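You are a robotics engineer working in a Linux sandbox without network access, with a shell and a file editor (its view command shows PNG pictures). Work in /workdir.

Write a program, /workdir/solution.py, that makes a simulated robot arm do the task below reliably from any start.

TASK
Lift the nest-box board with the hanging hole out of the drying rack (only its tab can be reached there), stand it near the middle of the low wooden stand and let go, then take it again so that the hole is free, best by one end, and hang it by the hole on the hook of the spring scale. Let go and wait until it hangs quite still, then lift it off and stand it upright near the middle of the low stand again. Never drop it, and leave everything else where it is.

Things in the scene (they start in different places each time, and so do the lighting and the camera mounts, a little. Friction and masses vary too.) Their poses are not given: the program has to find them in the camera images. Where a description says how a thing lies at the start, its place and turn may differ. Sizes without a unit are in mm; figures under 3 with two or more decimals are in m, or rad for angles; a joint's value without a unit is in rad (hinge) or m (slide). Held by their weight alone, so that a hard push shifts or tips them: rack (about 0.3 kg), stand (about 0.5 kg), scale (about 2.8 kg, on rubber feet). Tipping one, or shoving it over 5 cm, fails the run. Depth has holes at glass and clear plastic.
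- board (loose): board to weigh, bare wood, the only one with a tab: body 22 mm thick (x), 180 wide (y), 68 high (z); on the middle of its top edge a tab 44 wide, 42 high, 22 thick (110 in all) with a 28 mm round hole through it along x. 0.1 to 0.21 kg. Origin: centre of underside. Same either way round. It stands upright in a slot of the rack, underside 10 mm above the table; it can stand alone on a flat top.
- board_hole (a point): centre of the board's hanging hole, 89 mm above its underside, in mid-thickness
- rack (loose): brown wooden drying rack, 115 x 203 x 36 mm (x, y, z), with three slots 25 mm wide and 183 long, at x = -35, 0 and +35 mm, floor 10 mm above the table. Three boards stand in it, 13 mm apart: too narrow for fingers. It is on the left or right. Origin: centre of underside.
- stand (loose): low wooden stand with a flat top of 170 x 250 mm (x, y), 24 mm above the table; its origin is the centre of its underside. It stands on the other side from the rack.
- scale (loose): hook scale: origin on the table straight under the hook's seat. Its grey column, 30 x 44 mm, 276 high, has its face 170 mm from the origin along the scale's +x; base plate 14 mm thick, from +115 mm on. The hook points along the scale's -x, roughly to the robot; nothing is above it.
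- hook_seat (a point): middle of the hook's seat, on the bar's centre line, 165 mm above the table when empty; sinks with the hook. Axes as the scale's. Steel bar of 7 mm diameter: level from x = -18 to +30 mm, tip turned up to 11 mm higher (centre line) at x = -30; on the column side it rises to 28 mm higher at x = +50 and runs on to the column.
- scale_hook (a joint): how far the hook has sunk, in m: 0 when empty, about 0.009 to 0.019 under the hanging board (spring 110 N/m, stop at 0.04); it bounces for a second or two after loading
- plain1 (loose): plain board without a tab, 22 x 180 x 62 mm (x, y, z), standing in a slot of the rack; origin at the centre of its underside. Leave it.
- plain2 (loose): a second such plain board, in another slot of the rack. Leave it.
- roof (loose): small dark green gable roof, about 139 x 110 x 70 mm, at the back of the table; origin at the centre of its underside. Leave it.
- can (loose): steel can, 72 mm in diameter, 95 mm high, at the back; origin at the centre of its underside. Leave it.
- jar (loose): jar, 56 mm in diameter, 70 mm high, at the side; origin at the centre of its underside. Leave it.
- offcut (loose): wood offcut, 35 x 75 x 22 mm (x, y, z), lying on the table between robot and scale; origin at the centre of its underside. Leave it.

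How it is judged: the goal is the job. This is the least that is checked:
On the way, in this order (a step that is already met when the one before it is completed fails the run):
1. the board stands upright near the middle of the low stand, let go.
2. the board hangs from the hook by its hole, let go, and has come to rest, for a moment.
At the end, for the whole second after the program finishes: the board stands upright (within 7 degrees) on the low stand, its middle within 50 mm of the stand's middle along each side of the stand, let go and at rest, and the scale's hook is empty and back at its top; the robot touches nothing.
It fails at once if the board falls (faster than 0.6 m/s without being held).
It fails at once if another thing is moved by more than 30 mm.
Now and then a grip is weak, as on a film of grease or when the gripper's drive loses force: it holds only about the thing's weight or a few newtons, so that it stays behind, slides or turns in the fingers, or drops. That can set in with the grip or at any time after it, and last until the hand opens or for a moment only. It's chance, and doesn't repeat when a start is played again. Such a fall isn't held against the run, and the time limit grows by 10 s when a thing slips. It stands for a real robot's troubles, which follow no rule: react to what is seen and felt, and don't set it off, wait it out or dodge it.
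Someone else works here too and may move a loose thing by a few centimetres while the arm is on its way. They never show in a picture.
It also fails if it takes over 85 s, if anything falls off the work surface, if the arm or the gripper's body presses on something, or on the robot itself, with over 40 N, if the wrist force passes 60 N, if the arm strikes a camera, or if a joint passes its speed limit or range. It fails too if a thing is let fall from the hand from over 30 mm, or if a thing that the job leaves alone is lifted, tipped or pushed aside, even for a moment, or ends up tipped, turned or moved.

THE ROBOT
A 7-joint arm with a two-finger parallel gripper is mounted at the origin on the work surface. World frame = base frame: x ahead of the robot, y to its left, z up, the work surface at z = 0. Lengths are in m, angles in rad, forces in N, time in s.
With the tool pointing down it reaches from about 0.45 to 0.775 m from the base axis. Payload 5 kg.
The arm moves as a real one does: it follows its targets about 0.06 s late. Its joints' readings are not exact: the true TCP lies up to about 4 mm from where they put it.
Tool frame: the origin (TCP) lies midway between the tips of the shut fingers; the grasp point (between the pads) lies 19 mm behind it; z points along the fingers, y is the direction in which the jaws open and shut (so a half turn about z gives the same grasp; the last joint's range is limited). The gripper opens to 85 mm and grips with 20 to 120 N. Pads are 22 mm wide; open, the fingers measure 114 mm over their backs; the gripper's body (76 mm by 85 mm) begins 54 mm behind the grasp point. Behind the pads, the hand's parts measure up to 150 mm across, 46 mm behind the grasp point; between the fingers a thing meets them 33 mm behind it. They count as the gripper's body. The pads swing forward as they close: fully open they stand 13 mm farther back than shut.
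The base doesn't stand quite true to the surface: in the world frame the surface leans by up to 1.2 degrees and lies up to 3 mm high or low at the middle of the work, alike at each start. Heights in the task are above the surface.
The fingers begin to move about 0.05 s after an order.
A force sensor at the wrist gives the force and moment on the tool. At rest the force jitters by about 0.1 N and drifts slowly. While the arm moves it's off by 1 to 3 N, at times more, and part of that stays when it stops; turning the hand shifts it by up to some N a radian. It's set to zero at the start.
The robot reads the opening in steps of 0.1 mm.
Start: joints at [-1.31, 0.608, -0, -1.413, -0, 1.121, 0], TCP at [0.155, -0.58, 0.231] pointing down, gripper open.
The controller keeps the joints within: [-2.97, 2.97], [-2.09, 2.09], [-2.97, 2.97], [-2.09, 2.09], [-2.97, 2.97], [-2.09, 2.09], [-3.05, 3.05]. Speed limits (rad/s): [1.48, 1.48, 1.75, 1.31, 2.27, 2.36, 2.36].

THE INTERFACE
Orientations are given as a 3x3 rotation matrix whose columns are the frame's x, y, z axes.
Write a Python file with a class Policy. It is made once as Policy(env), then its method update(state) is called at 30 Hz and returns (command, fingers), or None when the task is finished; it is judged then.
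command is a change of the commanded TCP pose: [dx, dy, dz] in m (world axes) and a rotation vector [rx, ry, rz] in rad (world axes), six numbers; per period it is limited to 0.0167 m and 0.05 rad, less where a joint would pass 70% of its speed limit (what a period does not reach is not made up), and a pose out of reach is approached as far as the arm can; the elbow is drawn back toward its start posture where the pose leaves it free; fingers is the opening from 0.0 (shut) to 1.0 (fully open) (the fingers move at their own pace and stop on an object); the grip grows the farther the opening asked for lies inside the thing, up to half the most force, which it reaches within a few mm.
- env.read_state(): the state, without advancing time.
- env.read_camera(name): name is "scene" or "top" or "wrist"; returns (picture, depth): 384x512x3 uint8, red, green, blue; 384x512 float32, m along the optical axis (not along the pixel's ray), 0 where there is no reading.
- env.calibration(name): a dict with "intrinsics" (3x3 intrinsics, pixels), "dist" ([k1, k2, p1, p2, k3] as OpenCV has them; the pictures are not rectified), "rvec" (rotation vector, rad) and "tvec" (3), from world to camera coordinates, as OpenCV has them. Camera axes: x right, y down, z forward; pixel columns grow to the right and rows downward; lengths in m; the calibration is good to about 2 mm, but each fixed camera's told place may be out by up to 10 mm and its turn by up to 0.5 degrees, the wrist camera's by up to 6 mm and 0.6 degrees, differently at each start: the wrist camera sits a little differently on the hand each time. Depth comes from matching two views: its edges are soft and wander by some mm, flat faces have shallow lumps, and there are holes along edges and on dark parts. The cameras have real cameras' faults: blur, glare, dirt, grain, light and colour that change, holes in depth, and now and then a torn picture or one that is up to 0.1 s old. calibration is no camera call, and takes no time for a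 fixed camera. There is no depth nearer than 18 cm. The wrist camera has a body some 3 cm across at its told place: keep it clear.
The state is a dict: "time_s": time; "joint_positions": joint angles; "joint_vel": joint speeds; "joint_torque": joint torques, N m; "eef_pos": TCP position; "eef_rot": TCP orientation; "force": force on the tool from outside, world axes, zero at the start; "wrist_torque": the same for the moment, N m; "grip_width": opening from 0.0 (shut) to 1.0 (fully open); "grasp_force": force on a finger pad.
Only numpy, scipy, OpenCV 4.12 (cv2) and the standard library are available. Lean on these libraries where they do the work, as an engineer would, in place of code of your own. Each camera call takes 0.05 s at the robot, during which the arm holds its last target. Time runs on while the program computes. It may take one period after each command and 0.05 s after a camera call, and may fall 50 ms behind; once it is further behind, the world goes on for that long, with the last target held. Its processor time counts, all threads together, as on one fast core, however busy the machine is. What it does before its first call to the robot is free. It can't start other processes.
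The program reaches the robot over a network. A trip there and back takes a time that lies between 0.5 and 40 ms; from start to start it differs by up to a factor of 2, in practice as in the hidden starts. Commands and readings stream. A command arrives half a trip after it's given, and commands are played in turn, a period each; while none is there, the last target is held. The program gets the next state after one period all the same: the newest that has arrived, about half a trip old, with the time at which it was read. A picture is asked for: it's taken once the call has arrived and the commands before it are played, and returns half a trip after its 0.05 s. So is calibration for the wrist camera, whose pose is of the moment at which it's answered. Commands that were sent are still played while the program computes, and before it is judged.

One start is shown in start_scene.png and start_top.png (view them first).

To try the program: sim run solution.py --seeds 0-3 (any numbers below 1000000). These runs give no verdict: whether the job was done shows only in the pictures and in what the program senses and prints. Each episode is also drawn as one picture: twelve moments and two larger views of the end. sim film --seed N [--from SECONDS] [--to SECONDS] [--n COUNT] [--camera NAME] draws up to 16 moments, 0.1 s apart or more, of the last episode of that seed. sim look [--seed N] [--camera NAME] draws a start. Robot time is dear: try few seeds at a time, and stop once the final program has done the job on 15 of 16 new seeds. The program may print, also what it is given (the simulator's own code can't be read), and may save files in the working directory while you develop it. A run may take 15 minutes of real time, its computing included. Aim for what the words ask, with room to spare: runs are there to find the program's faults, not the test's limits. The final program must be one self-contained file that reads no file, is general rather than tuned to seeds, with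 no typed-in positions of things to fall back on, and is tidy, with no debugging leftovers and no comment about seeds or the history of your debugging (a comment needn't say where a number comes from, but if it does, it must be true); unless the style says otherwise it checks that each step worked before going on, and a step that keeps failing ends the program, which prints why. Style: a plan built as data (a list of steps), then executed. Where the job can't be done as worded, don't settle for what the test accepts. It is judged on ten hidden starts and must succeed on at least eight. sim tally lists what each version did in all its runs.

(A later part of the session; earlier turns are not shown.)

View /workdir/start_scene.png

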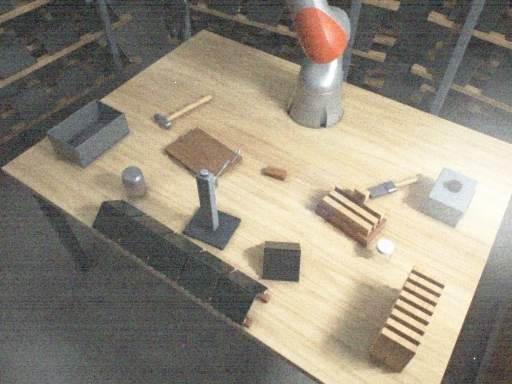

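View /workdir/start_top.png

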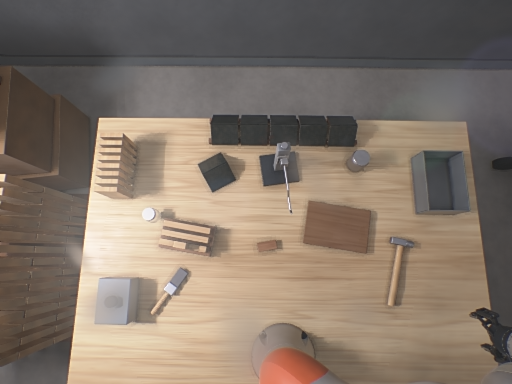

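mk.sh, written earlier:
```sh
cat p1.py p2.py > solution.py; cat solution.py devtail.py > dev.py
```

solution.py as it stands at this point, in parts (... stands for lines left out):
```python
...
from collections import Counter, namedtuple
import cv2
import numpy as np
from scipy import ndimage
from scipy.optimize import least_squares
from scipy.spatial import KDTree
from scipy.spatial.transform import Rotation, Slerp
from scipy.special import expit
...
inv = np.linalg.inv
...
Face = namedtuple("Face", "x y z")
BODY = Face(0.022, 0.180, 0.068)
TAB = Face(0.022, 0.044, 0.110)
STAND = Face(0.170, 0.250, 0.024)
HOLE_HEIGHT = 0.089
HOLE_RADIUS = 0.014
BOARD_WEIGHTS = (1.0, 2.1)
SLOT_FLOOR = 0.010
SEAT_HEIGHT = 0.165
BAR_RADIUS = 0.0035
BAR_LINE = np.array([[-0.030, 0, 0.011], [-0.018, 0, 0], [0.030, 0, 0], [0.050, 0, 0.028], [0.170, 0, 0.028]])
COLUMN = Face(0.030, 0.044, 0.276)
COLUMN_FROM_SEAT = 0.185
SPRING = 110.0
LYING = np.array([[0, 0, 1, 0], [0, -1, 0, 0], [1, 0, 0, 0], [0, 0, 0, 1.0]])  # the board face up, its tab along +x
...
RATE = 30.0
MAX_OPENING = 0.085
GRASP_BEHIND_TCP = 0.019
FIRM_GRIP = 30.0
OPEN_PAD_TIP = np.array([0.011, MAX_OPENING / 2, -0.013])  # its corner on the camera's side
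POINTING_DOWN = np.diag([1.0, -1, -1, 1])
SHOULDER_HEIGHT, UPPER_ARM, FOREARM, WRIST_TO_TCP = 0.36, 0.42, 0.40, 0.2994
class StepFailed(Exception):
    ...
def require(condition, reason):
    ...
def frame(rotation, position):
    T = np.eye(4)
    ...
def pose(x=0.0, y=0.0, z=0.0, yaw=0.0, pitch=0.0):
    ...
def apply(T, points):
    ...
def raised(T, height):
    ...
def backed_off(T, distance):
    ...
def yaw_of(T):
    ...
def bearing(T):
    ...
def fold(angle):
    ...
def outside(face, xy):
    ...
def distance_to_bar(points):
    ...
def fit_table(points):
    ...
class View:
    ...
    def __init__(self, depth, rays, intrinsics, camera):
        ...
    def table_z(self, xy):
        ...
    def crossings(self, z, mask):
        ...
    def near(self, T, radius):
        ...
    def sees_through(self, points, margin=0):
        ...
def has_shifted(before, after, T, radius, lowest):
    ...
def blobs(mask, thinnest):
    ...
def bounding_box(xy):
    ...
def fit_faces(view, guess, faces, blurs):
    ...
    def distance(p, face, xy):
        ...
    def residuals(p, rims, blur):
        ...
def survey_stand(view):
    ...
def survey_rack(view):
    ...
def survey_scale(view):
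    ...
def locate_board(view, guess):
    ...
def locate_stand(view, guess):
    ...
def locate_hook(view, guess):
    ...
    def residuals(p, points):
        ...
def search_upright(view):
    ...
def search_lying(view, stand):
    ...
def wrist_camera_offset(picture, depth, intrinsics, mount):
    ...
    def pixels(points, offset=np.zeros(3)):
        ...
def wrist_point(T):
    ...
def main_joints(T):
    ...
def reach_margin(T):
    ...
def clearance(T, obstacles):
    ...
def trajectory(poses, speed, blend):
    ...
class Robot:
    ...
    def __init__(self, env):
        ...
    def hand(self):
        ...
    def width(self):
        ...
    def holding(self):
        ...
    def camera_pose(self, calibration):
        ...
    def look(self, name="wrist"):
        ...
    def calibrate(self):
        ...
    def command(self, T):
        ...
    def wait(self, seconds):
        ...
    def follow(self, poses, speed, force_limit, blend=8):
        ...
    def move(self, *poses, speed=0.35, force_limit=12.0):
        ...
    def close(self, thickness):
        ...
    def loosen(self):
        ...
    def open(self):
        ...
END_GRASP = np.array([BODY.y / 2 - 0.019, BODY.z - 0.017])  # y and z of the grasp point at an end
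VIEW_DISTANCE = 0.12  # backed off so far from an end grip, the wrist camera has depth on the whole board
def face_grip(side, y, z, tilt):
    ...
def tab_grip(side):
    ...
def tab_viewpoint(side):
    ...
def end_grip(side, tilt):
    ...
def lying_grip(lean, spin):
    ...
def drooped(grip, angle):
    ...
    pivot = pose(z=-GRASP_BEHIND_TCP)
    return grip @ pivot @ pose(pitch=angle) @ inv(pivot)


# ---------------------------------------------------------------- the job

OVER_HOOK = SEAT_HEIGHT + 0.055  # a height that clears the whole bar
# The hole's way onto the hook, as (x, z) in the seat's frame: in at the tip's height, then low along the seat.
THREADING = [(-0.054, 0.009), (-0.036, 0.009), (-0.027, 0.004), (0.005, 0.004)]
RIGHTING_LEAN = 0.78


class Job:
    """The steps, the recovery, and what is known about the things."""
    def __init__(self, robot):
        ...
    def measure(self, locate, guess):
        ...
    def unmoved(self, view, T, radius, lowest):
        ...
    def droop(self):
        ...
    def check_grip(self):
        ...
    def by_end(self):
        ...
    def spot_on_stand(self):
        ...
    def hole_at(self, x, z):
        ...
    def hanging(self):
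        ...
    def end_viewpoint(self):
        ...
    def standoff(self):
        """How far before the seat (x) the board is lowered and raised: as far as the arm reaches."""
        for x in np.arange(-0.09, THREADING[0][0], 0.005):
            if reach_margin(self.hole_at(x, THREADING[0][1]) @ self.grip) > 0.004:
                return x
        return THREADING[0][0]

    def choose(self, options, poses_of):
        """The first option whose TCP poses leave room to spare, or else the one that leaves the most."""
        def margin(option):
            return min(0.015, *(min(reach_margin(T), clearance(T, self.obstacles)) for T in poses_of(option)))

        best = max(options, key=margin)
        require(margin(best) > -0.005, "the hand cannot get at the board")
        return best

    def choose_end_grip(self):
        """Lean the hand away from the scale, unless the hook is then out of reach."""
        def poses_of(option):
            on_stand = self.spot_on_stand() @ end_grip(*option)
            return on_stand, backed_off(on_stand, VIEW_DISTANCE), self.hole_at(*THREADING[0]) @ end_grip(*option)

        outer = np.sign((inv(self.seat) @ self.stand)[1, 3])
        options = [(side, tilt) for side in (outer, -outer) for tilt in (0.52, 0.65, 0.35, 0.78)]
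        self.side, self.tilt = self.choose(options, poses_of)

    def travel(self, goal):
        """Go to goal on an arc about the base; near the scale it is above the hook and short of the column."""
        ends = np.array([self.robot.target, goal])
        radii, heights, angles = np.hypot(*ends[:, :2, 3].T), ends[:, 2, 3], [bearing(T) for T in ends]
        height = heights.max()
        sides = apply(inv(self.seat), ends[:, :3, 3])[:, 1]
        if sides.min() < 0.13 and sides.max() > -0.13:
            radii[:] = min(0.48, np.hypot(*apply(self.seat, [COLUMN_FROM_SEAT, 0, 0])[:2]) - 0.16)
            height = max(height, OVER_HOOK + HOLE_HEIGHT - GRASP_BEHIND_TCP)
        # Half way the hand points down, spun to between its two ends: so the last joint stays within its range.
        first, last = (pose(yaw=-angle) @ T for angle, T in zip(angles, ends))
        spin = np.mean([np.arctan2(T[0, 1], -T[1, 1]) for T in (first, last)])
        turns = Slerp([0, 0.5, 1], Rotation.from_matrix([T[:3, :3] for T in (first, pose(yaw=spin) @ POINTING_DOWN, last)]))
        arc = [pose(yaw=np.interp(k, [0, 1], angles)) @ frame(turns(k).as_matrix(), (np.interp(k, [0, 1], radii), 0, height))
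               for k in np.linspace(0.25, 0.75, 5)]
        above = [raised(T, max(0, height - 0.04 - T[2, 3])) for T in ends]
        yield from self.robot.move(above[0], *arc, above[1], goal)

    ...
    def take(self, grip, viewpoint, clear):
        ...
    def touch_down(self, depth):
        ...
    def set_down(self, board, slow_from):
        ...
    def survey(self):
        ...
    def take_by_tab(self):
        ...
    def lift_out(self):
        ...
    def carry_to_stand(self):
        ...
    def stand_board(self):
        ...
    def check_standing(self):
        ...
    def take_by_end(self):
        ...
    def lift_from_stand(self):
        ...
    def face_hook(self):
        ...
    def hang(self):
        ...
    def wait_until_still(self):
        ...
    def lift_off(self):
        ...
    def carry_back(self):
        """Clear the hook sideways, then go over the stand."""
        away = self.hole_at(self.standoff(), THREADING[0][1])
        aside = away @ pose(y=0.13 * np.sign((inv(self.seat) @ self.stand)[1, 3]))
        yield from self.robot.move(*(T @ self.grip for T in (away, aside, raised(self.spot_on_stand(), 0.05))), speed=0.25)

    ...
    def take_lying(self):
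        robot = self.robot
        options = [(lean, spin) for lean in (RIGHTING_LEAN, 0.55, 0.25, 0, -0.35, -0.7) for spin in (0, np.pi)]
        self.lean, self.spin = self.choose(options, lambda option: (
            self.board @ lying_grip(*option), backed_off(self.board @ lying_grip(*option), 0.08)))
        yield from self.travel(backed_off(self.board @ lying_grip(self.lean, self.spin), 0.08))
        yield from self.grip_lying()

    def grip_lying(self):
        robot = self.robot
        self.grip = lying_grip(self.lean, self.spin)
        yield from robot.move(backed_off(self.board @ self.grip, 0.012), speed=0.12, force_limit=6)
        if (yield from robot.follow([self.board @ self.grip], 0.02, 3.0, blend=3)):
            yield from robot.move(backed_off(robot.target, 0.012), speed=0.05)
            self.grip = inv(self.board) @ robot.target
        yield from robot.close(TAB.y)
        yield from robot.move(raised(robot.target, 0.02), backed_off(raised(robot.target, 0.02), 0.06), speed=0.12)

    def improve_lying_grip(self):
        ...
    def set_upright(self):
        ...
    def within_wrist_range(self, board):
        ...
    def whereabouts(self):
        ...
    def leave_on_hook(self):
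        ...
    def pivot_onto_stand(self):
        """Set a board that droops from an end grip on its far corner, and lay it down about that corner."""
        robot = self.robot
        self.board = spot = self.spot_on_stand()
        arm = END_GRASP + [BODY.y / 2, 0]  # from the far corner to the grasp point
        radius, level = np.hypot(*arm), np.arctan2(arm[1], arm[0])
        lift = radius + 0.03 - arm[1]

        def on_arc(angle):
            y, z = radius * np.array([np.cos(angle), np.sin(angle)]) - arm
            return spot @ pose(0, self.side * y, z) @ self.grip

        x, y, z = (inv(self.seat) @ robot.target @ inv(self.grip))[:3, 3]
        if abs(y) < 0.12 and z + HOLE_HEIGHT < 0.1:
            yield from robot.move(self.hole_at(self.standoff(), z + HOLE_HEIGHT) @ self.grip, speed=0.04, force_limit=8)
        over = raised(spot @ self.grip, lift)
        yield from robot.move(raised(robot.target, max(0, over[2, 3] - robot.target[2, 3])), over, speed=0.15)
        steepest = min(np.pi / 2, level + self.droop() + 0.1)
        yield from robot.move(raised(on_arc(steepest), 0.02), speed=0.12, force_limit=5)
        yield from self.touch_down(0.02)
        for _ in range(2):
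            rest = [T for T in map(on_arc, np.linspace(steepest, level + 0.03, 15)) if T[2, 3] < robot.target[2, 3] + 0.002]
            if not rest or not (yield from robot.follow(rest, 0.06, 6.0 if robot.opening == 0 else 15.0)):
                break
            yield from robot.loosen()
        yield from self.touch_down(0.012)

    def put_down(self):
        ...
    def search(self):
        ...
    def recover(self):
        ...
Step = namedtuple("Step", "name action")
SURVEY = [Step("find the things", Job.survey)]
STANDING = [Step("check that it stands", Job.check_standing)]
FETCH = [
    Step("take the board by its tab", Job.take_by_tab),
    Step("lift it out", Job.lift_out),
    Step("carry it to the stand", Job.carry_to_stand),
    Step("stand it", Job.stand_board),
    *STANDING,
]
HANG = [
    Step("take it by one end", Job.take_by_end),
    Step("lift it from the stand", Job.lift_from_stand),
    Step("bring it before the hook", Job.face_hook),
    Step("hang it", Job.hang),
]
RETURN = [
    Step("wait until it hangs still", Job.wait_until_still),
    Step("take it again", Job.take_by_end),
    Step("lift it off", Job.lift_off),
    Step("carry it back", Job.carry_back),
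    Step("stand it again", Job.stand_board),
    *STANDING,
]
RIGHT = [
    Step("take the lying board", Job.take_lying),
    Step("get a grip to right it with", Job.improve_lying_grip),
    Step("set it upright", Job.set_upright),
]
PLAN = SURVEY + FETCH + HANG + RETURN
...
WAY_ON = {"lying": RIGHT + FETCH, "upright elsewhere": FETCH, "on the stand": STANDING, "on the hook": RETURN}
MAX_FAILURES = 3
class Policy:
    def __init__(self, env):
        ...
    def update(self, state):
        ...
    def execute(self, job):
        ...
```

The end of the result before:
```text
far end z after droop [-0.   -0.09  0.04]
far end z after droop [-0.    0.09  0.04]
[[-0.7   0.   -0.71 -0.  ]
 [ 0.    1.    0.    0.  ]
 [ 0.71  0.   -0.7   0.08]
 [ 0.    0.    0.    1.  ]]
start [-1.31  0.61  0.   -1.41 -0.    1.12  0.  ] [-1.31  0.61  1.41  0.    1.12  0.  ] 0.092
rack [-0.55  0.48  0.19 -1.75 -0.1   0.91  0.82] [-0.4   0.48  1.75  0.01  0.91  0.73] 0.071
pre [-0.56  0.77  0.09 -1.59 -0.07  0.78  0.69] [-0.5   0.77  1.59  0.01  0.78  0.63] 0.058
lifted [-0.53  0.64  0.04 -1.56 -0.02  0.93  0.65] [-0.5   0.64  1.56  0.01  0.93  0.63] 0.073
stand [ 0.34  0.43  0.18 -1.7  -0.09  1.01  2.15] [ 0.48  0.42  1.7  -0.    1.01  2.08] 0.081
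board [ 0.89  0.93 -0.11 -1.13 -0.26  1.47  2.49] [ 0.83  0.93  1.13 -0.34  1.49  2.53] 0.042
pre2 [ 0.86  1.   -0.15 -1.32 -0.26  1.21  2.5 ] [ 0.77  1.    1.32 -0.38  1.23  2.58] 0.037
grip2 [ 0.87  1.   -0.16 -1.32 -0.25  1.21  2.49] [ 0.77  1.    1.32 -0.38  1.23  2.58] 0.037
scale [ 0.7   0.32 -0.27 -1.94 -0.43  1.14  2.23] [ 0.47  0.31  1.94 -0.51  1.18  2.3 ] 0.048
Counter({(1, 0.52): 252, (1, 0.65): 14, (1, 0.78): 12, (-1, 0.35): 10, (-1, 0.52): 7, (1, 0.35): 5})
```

```bash
cd /workdir; python3 - <<'E'
s=open('p2.py').read()
s=s.replace('''        x, y, z = (inv(self.seat) @ robot.target @ inv(self.grip))[:3, 3]
        if abs(y) < 0.12 and z + HOLE_HEIGHT < 0.1:
            yield from robot.move(self.hole_at(self.standoff(), z + HOLE_HEIGHT) @ self.grip, speed=0.04, force_limit=8)
        over = raised(spot @ self.grip, lift)
        yield from robot.move(raised(robot.target, max(0, over[2, 3] - robot.target[2, 3])), over, speed=0.15)
''','''        _, y, z = apply(inv(self.seat) @ robot.target @ inv(self.grip), [0, 0, HOLE_HEIGHT])
        if abs(y) < 0.02:
            yield from robot.move(self.hole_at(self.standoff(), z) @ self.grip, speed=0.05, force_limit=8)
        over = raised(spot @ self.grip, lift)
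        up = raised(robot.target, max(0, over[2, 3] - robot.target[2, 3]))
        yield from robot.move(up, self.beside_hook(up, self.stand), over, speed=0.18)
''')
s=s.replace('''    def choose(self, options''','''    def beside_hook(self, hand, toward):
        """A TCP pose moved sideways, to the side of the pose toward, until the held board is past the hook."""
        y, wanted = ((inv(self.seat) @ T)[1, 3] for T in (hand @ inv(self.grip), toward))
        return pose(*self.seat[:3, 1] * np.sign(wanted) * max(0, PAST_HOOK - y * np.sign(wanted))) @ hand

    def choose(self, options''')
s=s.replace('''        away = self.hole_at(self.standoff(), THREADING[0][1])
        aside = away @ pose(y=0.13 * np.sign((inv(self.seat) @ self.stand)[1, 3]))
        yield from self.robot.move(*(T @ self.grip for T in (away, aside, raised(self.spot_on_stand(), 0.05))), speed=0.25)
''','''        away = self.hole_at(self.standoff(), THREADING[0][1]) @ self.grip
        over = raised(self.spot_on_stand() @ self.grip, 0.05)
        yield from self.robot.move(away, self.beside_hook(away, self.stand), over, speed=0.25)
''')
s=s.replace("if sides.min() < 0.13 and sides.max() > -0.13:","if sides.min() < PAST_HOOK and sides.max() > -PAST_HOOK:")
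s=s.replace("# The hole's way onto","PAST_HOOK = BODY.y / 2 + 0.04  # so far to one side, the board is past the bar\n# The hole's way onto")
s=s.replace('''        self.lean, self.spin = self.choose(options, lambda option: (
            self.board @ lying_grip(*option), backed_off(self.board @ lying_grip(*option), 0.08)))
        yield from self.travel(backed_off(self.board @ lying_grip(self.lean, self.spin), 0.08))
        yield from self.grip_lying()
''','''
        def poses_of(option):
            hand = self.board @ lying_grip(*option)
            return [hand] + [raised(backed_off(hand, 0.05), height) for height in (0, 0.06, 0.12)]

        self.lean, self.spin = self.choose(options, poses_of)
        yield from self.travel(backed_off(self.board @ lying_grip(self.lean, self.spin), 0.05))
        yield from self.grip_lying()
        yield from robot.move(self.beside_hook(robot.target, robot.target @ pose(z=-0.15)), speed=0.2)
''')
s=s.replace("yield from robot.move(raised(robot.target, 0.02), backed_off(raised(robot.target, 0.02), 0.06), speed=0.12)","yield from robot.move(raised(robot.target, 0.02), backed_off(raised(robot.target, 0.04), 0.05), speed=0.12)")
open('p2.py','w').write(s)
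E
cat > inj.py <<'E'

INJ=%s
_cur=dict(name=None,t=0,on=None,done=False,f=21.6)
import builtins
def print(*a,**k):
    if a and isinstance(a[0],str) and ' s  ' in a[0]: _cur['name']=a[0].split(' s  ')[1];_cur['t']=float(a[0].split()[0])
    builtins.print(*a,**k)
_U=_P.update
def _u(s,st):
    name,delay,mode,dur=INJ;c=_cur;t=st['time_s'];true=st['grasp_force']
    if c['on'] is None and c['name']==name and t>c['t']+delay: c['on']=t;builtins.print('   >>> inject',mode,t)
    act=c['on'] is not None and not c['done']
    if act and mode=='grease': st=dict(st,grasp_force=58.)
    r=_U(s,st)
    if r is None or not act: return r
    if r[1]>.9 or t>c['on']+dur: c['done']=True;return r
    if mode=='drop': return r[0],.6
    if t>c['on']+.15: c['f']+=np.clip((true-3.)*.01,-.03,.03)
    return r[0],c['f']/85
_P.update=_u
E
cat > ri.sh <<'E'
# usage: ri.sh seed "inj tuple"
f=dev_$1.py; cat dev.py > $f; python3 -c "import sys;print(open('inj.py').read()%sys.argv[1])" "$2" >> $f; sim run $f --seeds $1; rm $f
E
sh mk.sh; sim run dev.py --seeds 3-6 | grep -v locate_stand
```

```text
seed 3: ran (50.23 s, 1.38 s of it while the program computed)
  peaks (forces smoothed over 0.04 s; joint_speed as a share of its limit): {'wrist_N': 26.46, 'joint_speed': 0.69}; upsets: ['stand was moved 25 mm at 9.8 s']
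  printed:
      0.0 s  find the things
      0.7 s  take the board by its tab
          locate_board [ 481.7 -357.5    4.6    2.4] guess [ 485.  -358.8   10.     4.1]
      5.8 s  lift it out
      7.9 s  carry it to the stand
     10.6 s  stand it
     17.3 s  check that it stands
          locate_board [470.1 209.7  22.7  22.3] guess [469.  210.6  21.1  22.1]
     17.3 s  take it by one end
          locate_board [470.  209.8  22.6  22.1] guess [470.1 209.7  22.7  22.3]
     21.2 s  lift it from the stand
     22.5 s  bring it before the hook
          locate_hook [429.8 -58.3 163.1 -18.3] guess [440.2 -63.8 165.  -16.1]
     26.9 s  hang it
     32.0 s  wait until it hangs still
          locate_board [435.3 -59.7  46.7 -18.1] guess [434.5 -59.9  47.3 -18.3]
    the board hangs still; the hook has sunk 17 mm
     34.4 s  take it again
          locate_board [435.3 -59.7  46.7 -18.3] guess [435.3 -59.7  46.7 -18.1]
     38.0 s  lift it off
     42.1 s  carry it back
     44.1 s  stand it again
     47.9 s  check that it stands
          locate_board [470.4 209.8  22.6  21.7] guess [470.3 208.8  22.2  22. ]
    Done: the board was weighed and stands on the stand.
    side 1.0 0.52 W 1.7906213408941705 off [ 0.8 -0.1  3.9] qmax [1.31, 0.88, 0.44, 2.01, 0.52, 1.22, 2.61]
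    gaps [0.0, 0.0, 0.0, 0.0, 0.0, 0.0, 0.0, 0.0, 0.0, 0.0, 0.0, 0.0, 0.6, 0.3, 0.6, 0.6, 0.6, 0.3]
    shift [[0.1, 0.0], [0.0, -1], [0.0, 0.0], [0.0, -1], [0.4, 0.0], [0.4, 0.0], [0.1, 0.9], [0.2, -1]]
    data/r2251422_9.pkl
seed 4: ran (59.96 s, 2.05 s of it while the program computed)
  peaks (forces smoothed over 0.04 s; joint_speed as a share of its limit): {'wrist_N': 13.86, 'joint_speed': 0.69}
  printed:
      0.0 s  find the things
      0.7 s  take the board by its tab
          locate_board [488.1 365.2   6.6 -14.5] guess [487.4 365.8  10.  -15.4]
      7.7 s  lift it out
      9.9 s  carry it to the stand
     12.6 s  stand it
     19.0 s  check that it stands
          locate_board [ 497.2 -208.6   22.7  -22.7] guess [ 497.4 -209.3   20.9  -22.8]
     19.0 s  take it by one end
          locate_board [ 497.2 -208.7   22.8  -22.8] guess [ 497.2 -208.6   22.7  -22.7]
     22.9 s  lift it from the stand
             failed: the grip went weak
     23.5 s  put the board down and find it
             the board is on the stand
     26.2 s  check that it stands
          locate_board [ 495.8 -208.2   22.7  -22.3] guess [ 497.2 -208.7   22.8  -22.8]
     26.8 s  take it by one end
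          locate_board [ 495.8 -208.3   22.7  -22.2] guess [ 495.8 -208.2   22.7  -22.3]
     30.8 s  lift it from the stand
     32.1 s  bring it before the hook
          locate_hook [447.8  12.3 162.6  12.1] guess [445.6  13.  165.   12. ]
     36.3 s  hang it
     41.5 s  wait until it hangs still
          locate_board [452.6  12.9  47.3  11.1] guess [452.7  13.4  46.3  12.1]
    the board hangs still; the hook has sunk 16 mm
     43.9 s  take it again
          locate_board [452.4  13.   47.3  11.1] guess [452.6  12.9  47.3  11.1]
     47.6 s  lift it off
     51.6 s  carry it back
     53.5 s  stand it again
     57.4 s  check that it stands
          locate_board [ 497.2 -208.5   22.7  -23. ] guess [ 498.7 -208.    22.3  -22.6]
    Done: the board was weighed and stands on the stand.
    side -1.0 0.52 W 1.857209261763397 off [-0.   0.1 -3.4] qmax [1.31, 0.91, 0.55, 1.97, 0.49, 1.24, 2.58]
    gaps [0.0, 0.0, 0.0, 0.0, 0.0, 0.0, 0.0, 0.0, 0.0, 0.0, 0.0, 0.0, 0.0, 0.0, 0.0, 0.0, 0.0, 0.0, 0.0, 0.0, 0.6, 0.6]
    shift [[0.1, 0.4], [0.0, 0.0], [0.0, 0.0], [0.0, -1], [0.0, 0.0], [0.0, -1], [0.6, 0.0], [0.6, 0.0], [0.1, 0.0], [0.4, -1]]
    data/r2251552_12.pkl
seed 5: ran (48.43 s, 1.09 s of it while the program computed)
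  peaks (forces smoothed over 0.04 s; joint_speed as a share of its limit): {'wrist_N': 8.27, 'joint_speed': 0.68}
  printed:
      0.0 s  find the things
      0.6 s  take the board by its tab
          locate_board [ 454.9 -325.9    6.7   -8.1] guess [ 451.  -322.5   10.    -6.4]
      5.5 s  lift it out
      7.5 s  carry it to the stand
     10.3 s  stand it
     16.5 s  check that it stands
          locate_board [474.8 262.2  23.5  18.2] guess [474.7 261.6  22.2  18. ]
     16.5 s  take it by one end
          locate_board [474.8 262.1  23.5  18.2] guess [474.8 262.2  23.5  18.2]
     20.2 s  lift it from the stand
     21.4 s  bring it before the hook
          locate_hook [492.  -59.3 164.2 -14.1] guess [506.  -58.4 165.  -12.1]
     25.8 s  hang it
     30.6 s  wait until it hangs still
          locate_board [497.1 -59.5  55.3 -14.2] guess [496.8 -60.5  54.9 -14.1]
    the board hangs still; the hook has sunk 9 mm
     33.5 s  take it again
          locate_board [497.1 -59.6  55.2 -14.3] guess [497.1 -59.5  55.3 -14.2]
     36.9 s  lift it off
     40.8 s  carry it back
     42.7 s  stand it again
     46.2 s  check that it stands
          locate_board [475.3 262.2  23.5  17.6] guess [475.7 260.4  23.3  17.8]
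    Done: the board was weighed and stands on the stand.
    side 1.0 0.52 W 1.0801575005866044 off [-2.7 -1.4 -1.2] qmax [1.31, 0.95, 0.41, 1.89, 0.43, 1.31, 2.5]
    gaps [0.0, 0.0, 0.0, 0.0, 0.0, 0.0, 0.0, 0.0, 0.0, 0.0, 0.0, 0.0, 1.1, 1.1, 1.1, 1.1, 1.1, 1.1]
    shift [[0.1, 0.1], [0.0, 0.0], [0.0, 0.0], [0.0, -1], [0.6, 0.0], [0.7, 0.0], [0.0, 0.0], [0.3, -1]]
    data/r2251437_10.pkl
seed 6: ran (53.05 s, 1.19 s of it while the program computed)
  peaks (forces smoothed over 0.04 s; joint_speed as a share of its limit): {'wrist_N': 14.87, 'joint_speed': 0.68}
  printed:
      0.0 s  find the things
      0.7 s  take the board by its tab
          locate_board [531.7 175.    8.3  -4.5] guess [532.2 171.4  10.   -4.3]
      7.5 s  lift it out
      9.7 s  carry it to the stand
     12.9 s  stand it
     19.4 s  check that it stands
          locate_board [ 597.2 -368.9   21.2  -31.7] guess [ 597.2 -368.2   19.2  -31.7]
     19.4 s  take it by one end
          locate_board [ 597.1 -368.8   21.1  -31.7] guess [ 597.2 -368.9   21.2  -31.7]
     23.3 s  lift it from the stand
     24.5 s  bring it before the hook
          locate_hook [541.6 -53.6 161.9  -6.9] guess [543.6 -56.5 165.   -5.6]
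     29.4 s  hang it
     34.6 s  wait until it hangs still
          locate_board [545.7 -54.   48.3  -7.2] guess [546.6 -54.2  44.1  -6.9]
    the board hangs still; the hook has sunk 14 mm
     37.0 s  take it again
          locate_board [545.8 -54.1  48.3  -7.2] guess [545.7 -54.   48.3  -7.2]
     40.6 s  lift it off
     44.6 s  carry it back
     46.9 s  stand it again
     50.9 s  check that it stands
          locate_board [ 597.4 -367.    21.1  -31.7] guess [ 598.1 -367.2   20.2  -31.5]
    Done: the board was weighed and stands on the stand.
    side -1.0 0.52 W 2.0158936983211304 off [ 1.5 -1.9  5.7] qmax [1.31, 1.18, 0.53, 1.86, 0.4, 1.41, 2.37]
    gaps [0.0, 0.0, 0.0, 0.0, 0.0, 0.0, 0.0, 0.0, 0.0, 0.0, 0.0, 0.0, 0.0, 0.0, 0.0, 0.0, 0.0, 0.0]
    shift [[0.1, 0.5], [0.0, 0.0], [0.0, 0.0], [0.0, -1], [0.6, 0.1], [0.5, 0.0], [0.0, 2.1], [0.2, -1]]
    data/r2251453_11.pkl
seed 3 drawn, picture: /workdir/pics/film_18_3.png
seed 4 drawn, picture: /workdir/pics/film_18_4.png
seed 5 drawn, picture: /workdir/pics/film_18_5.png
seed 6 drawn, picture: /workdir/pics/film_18_6.png
4 run
```

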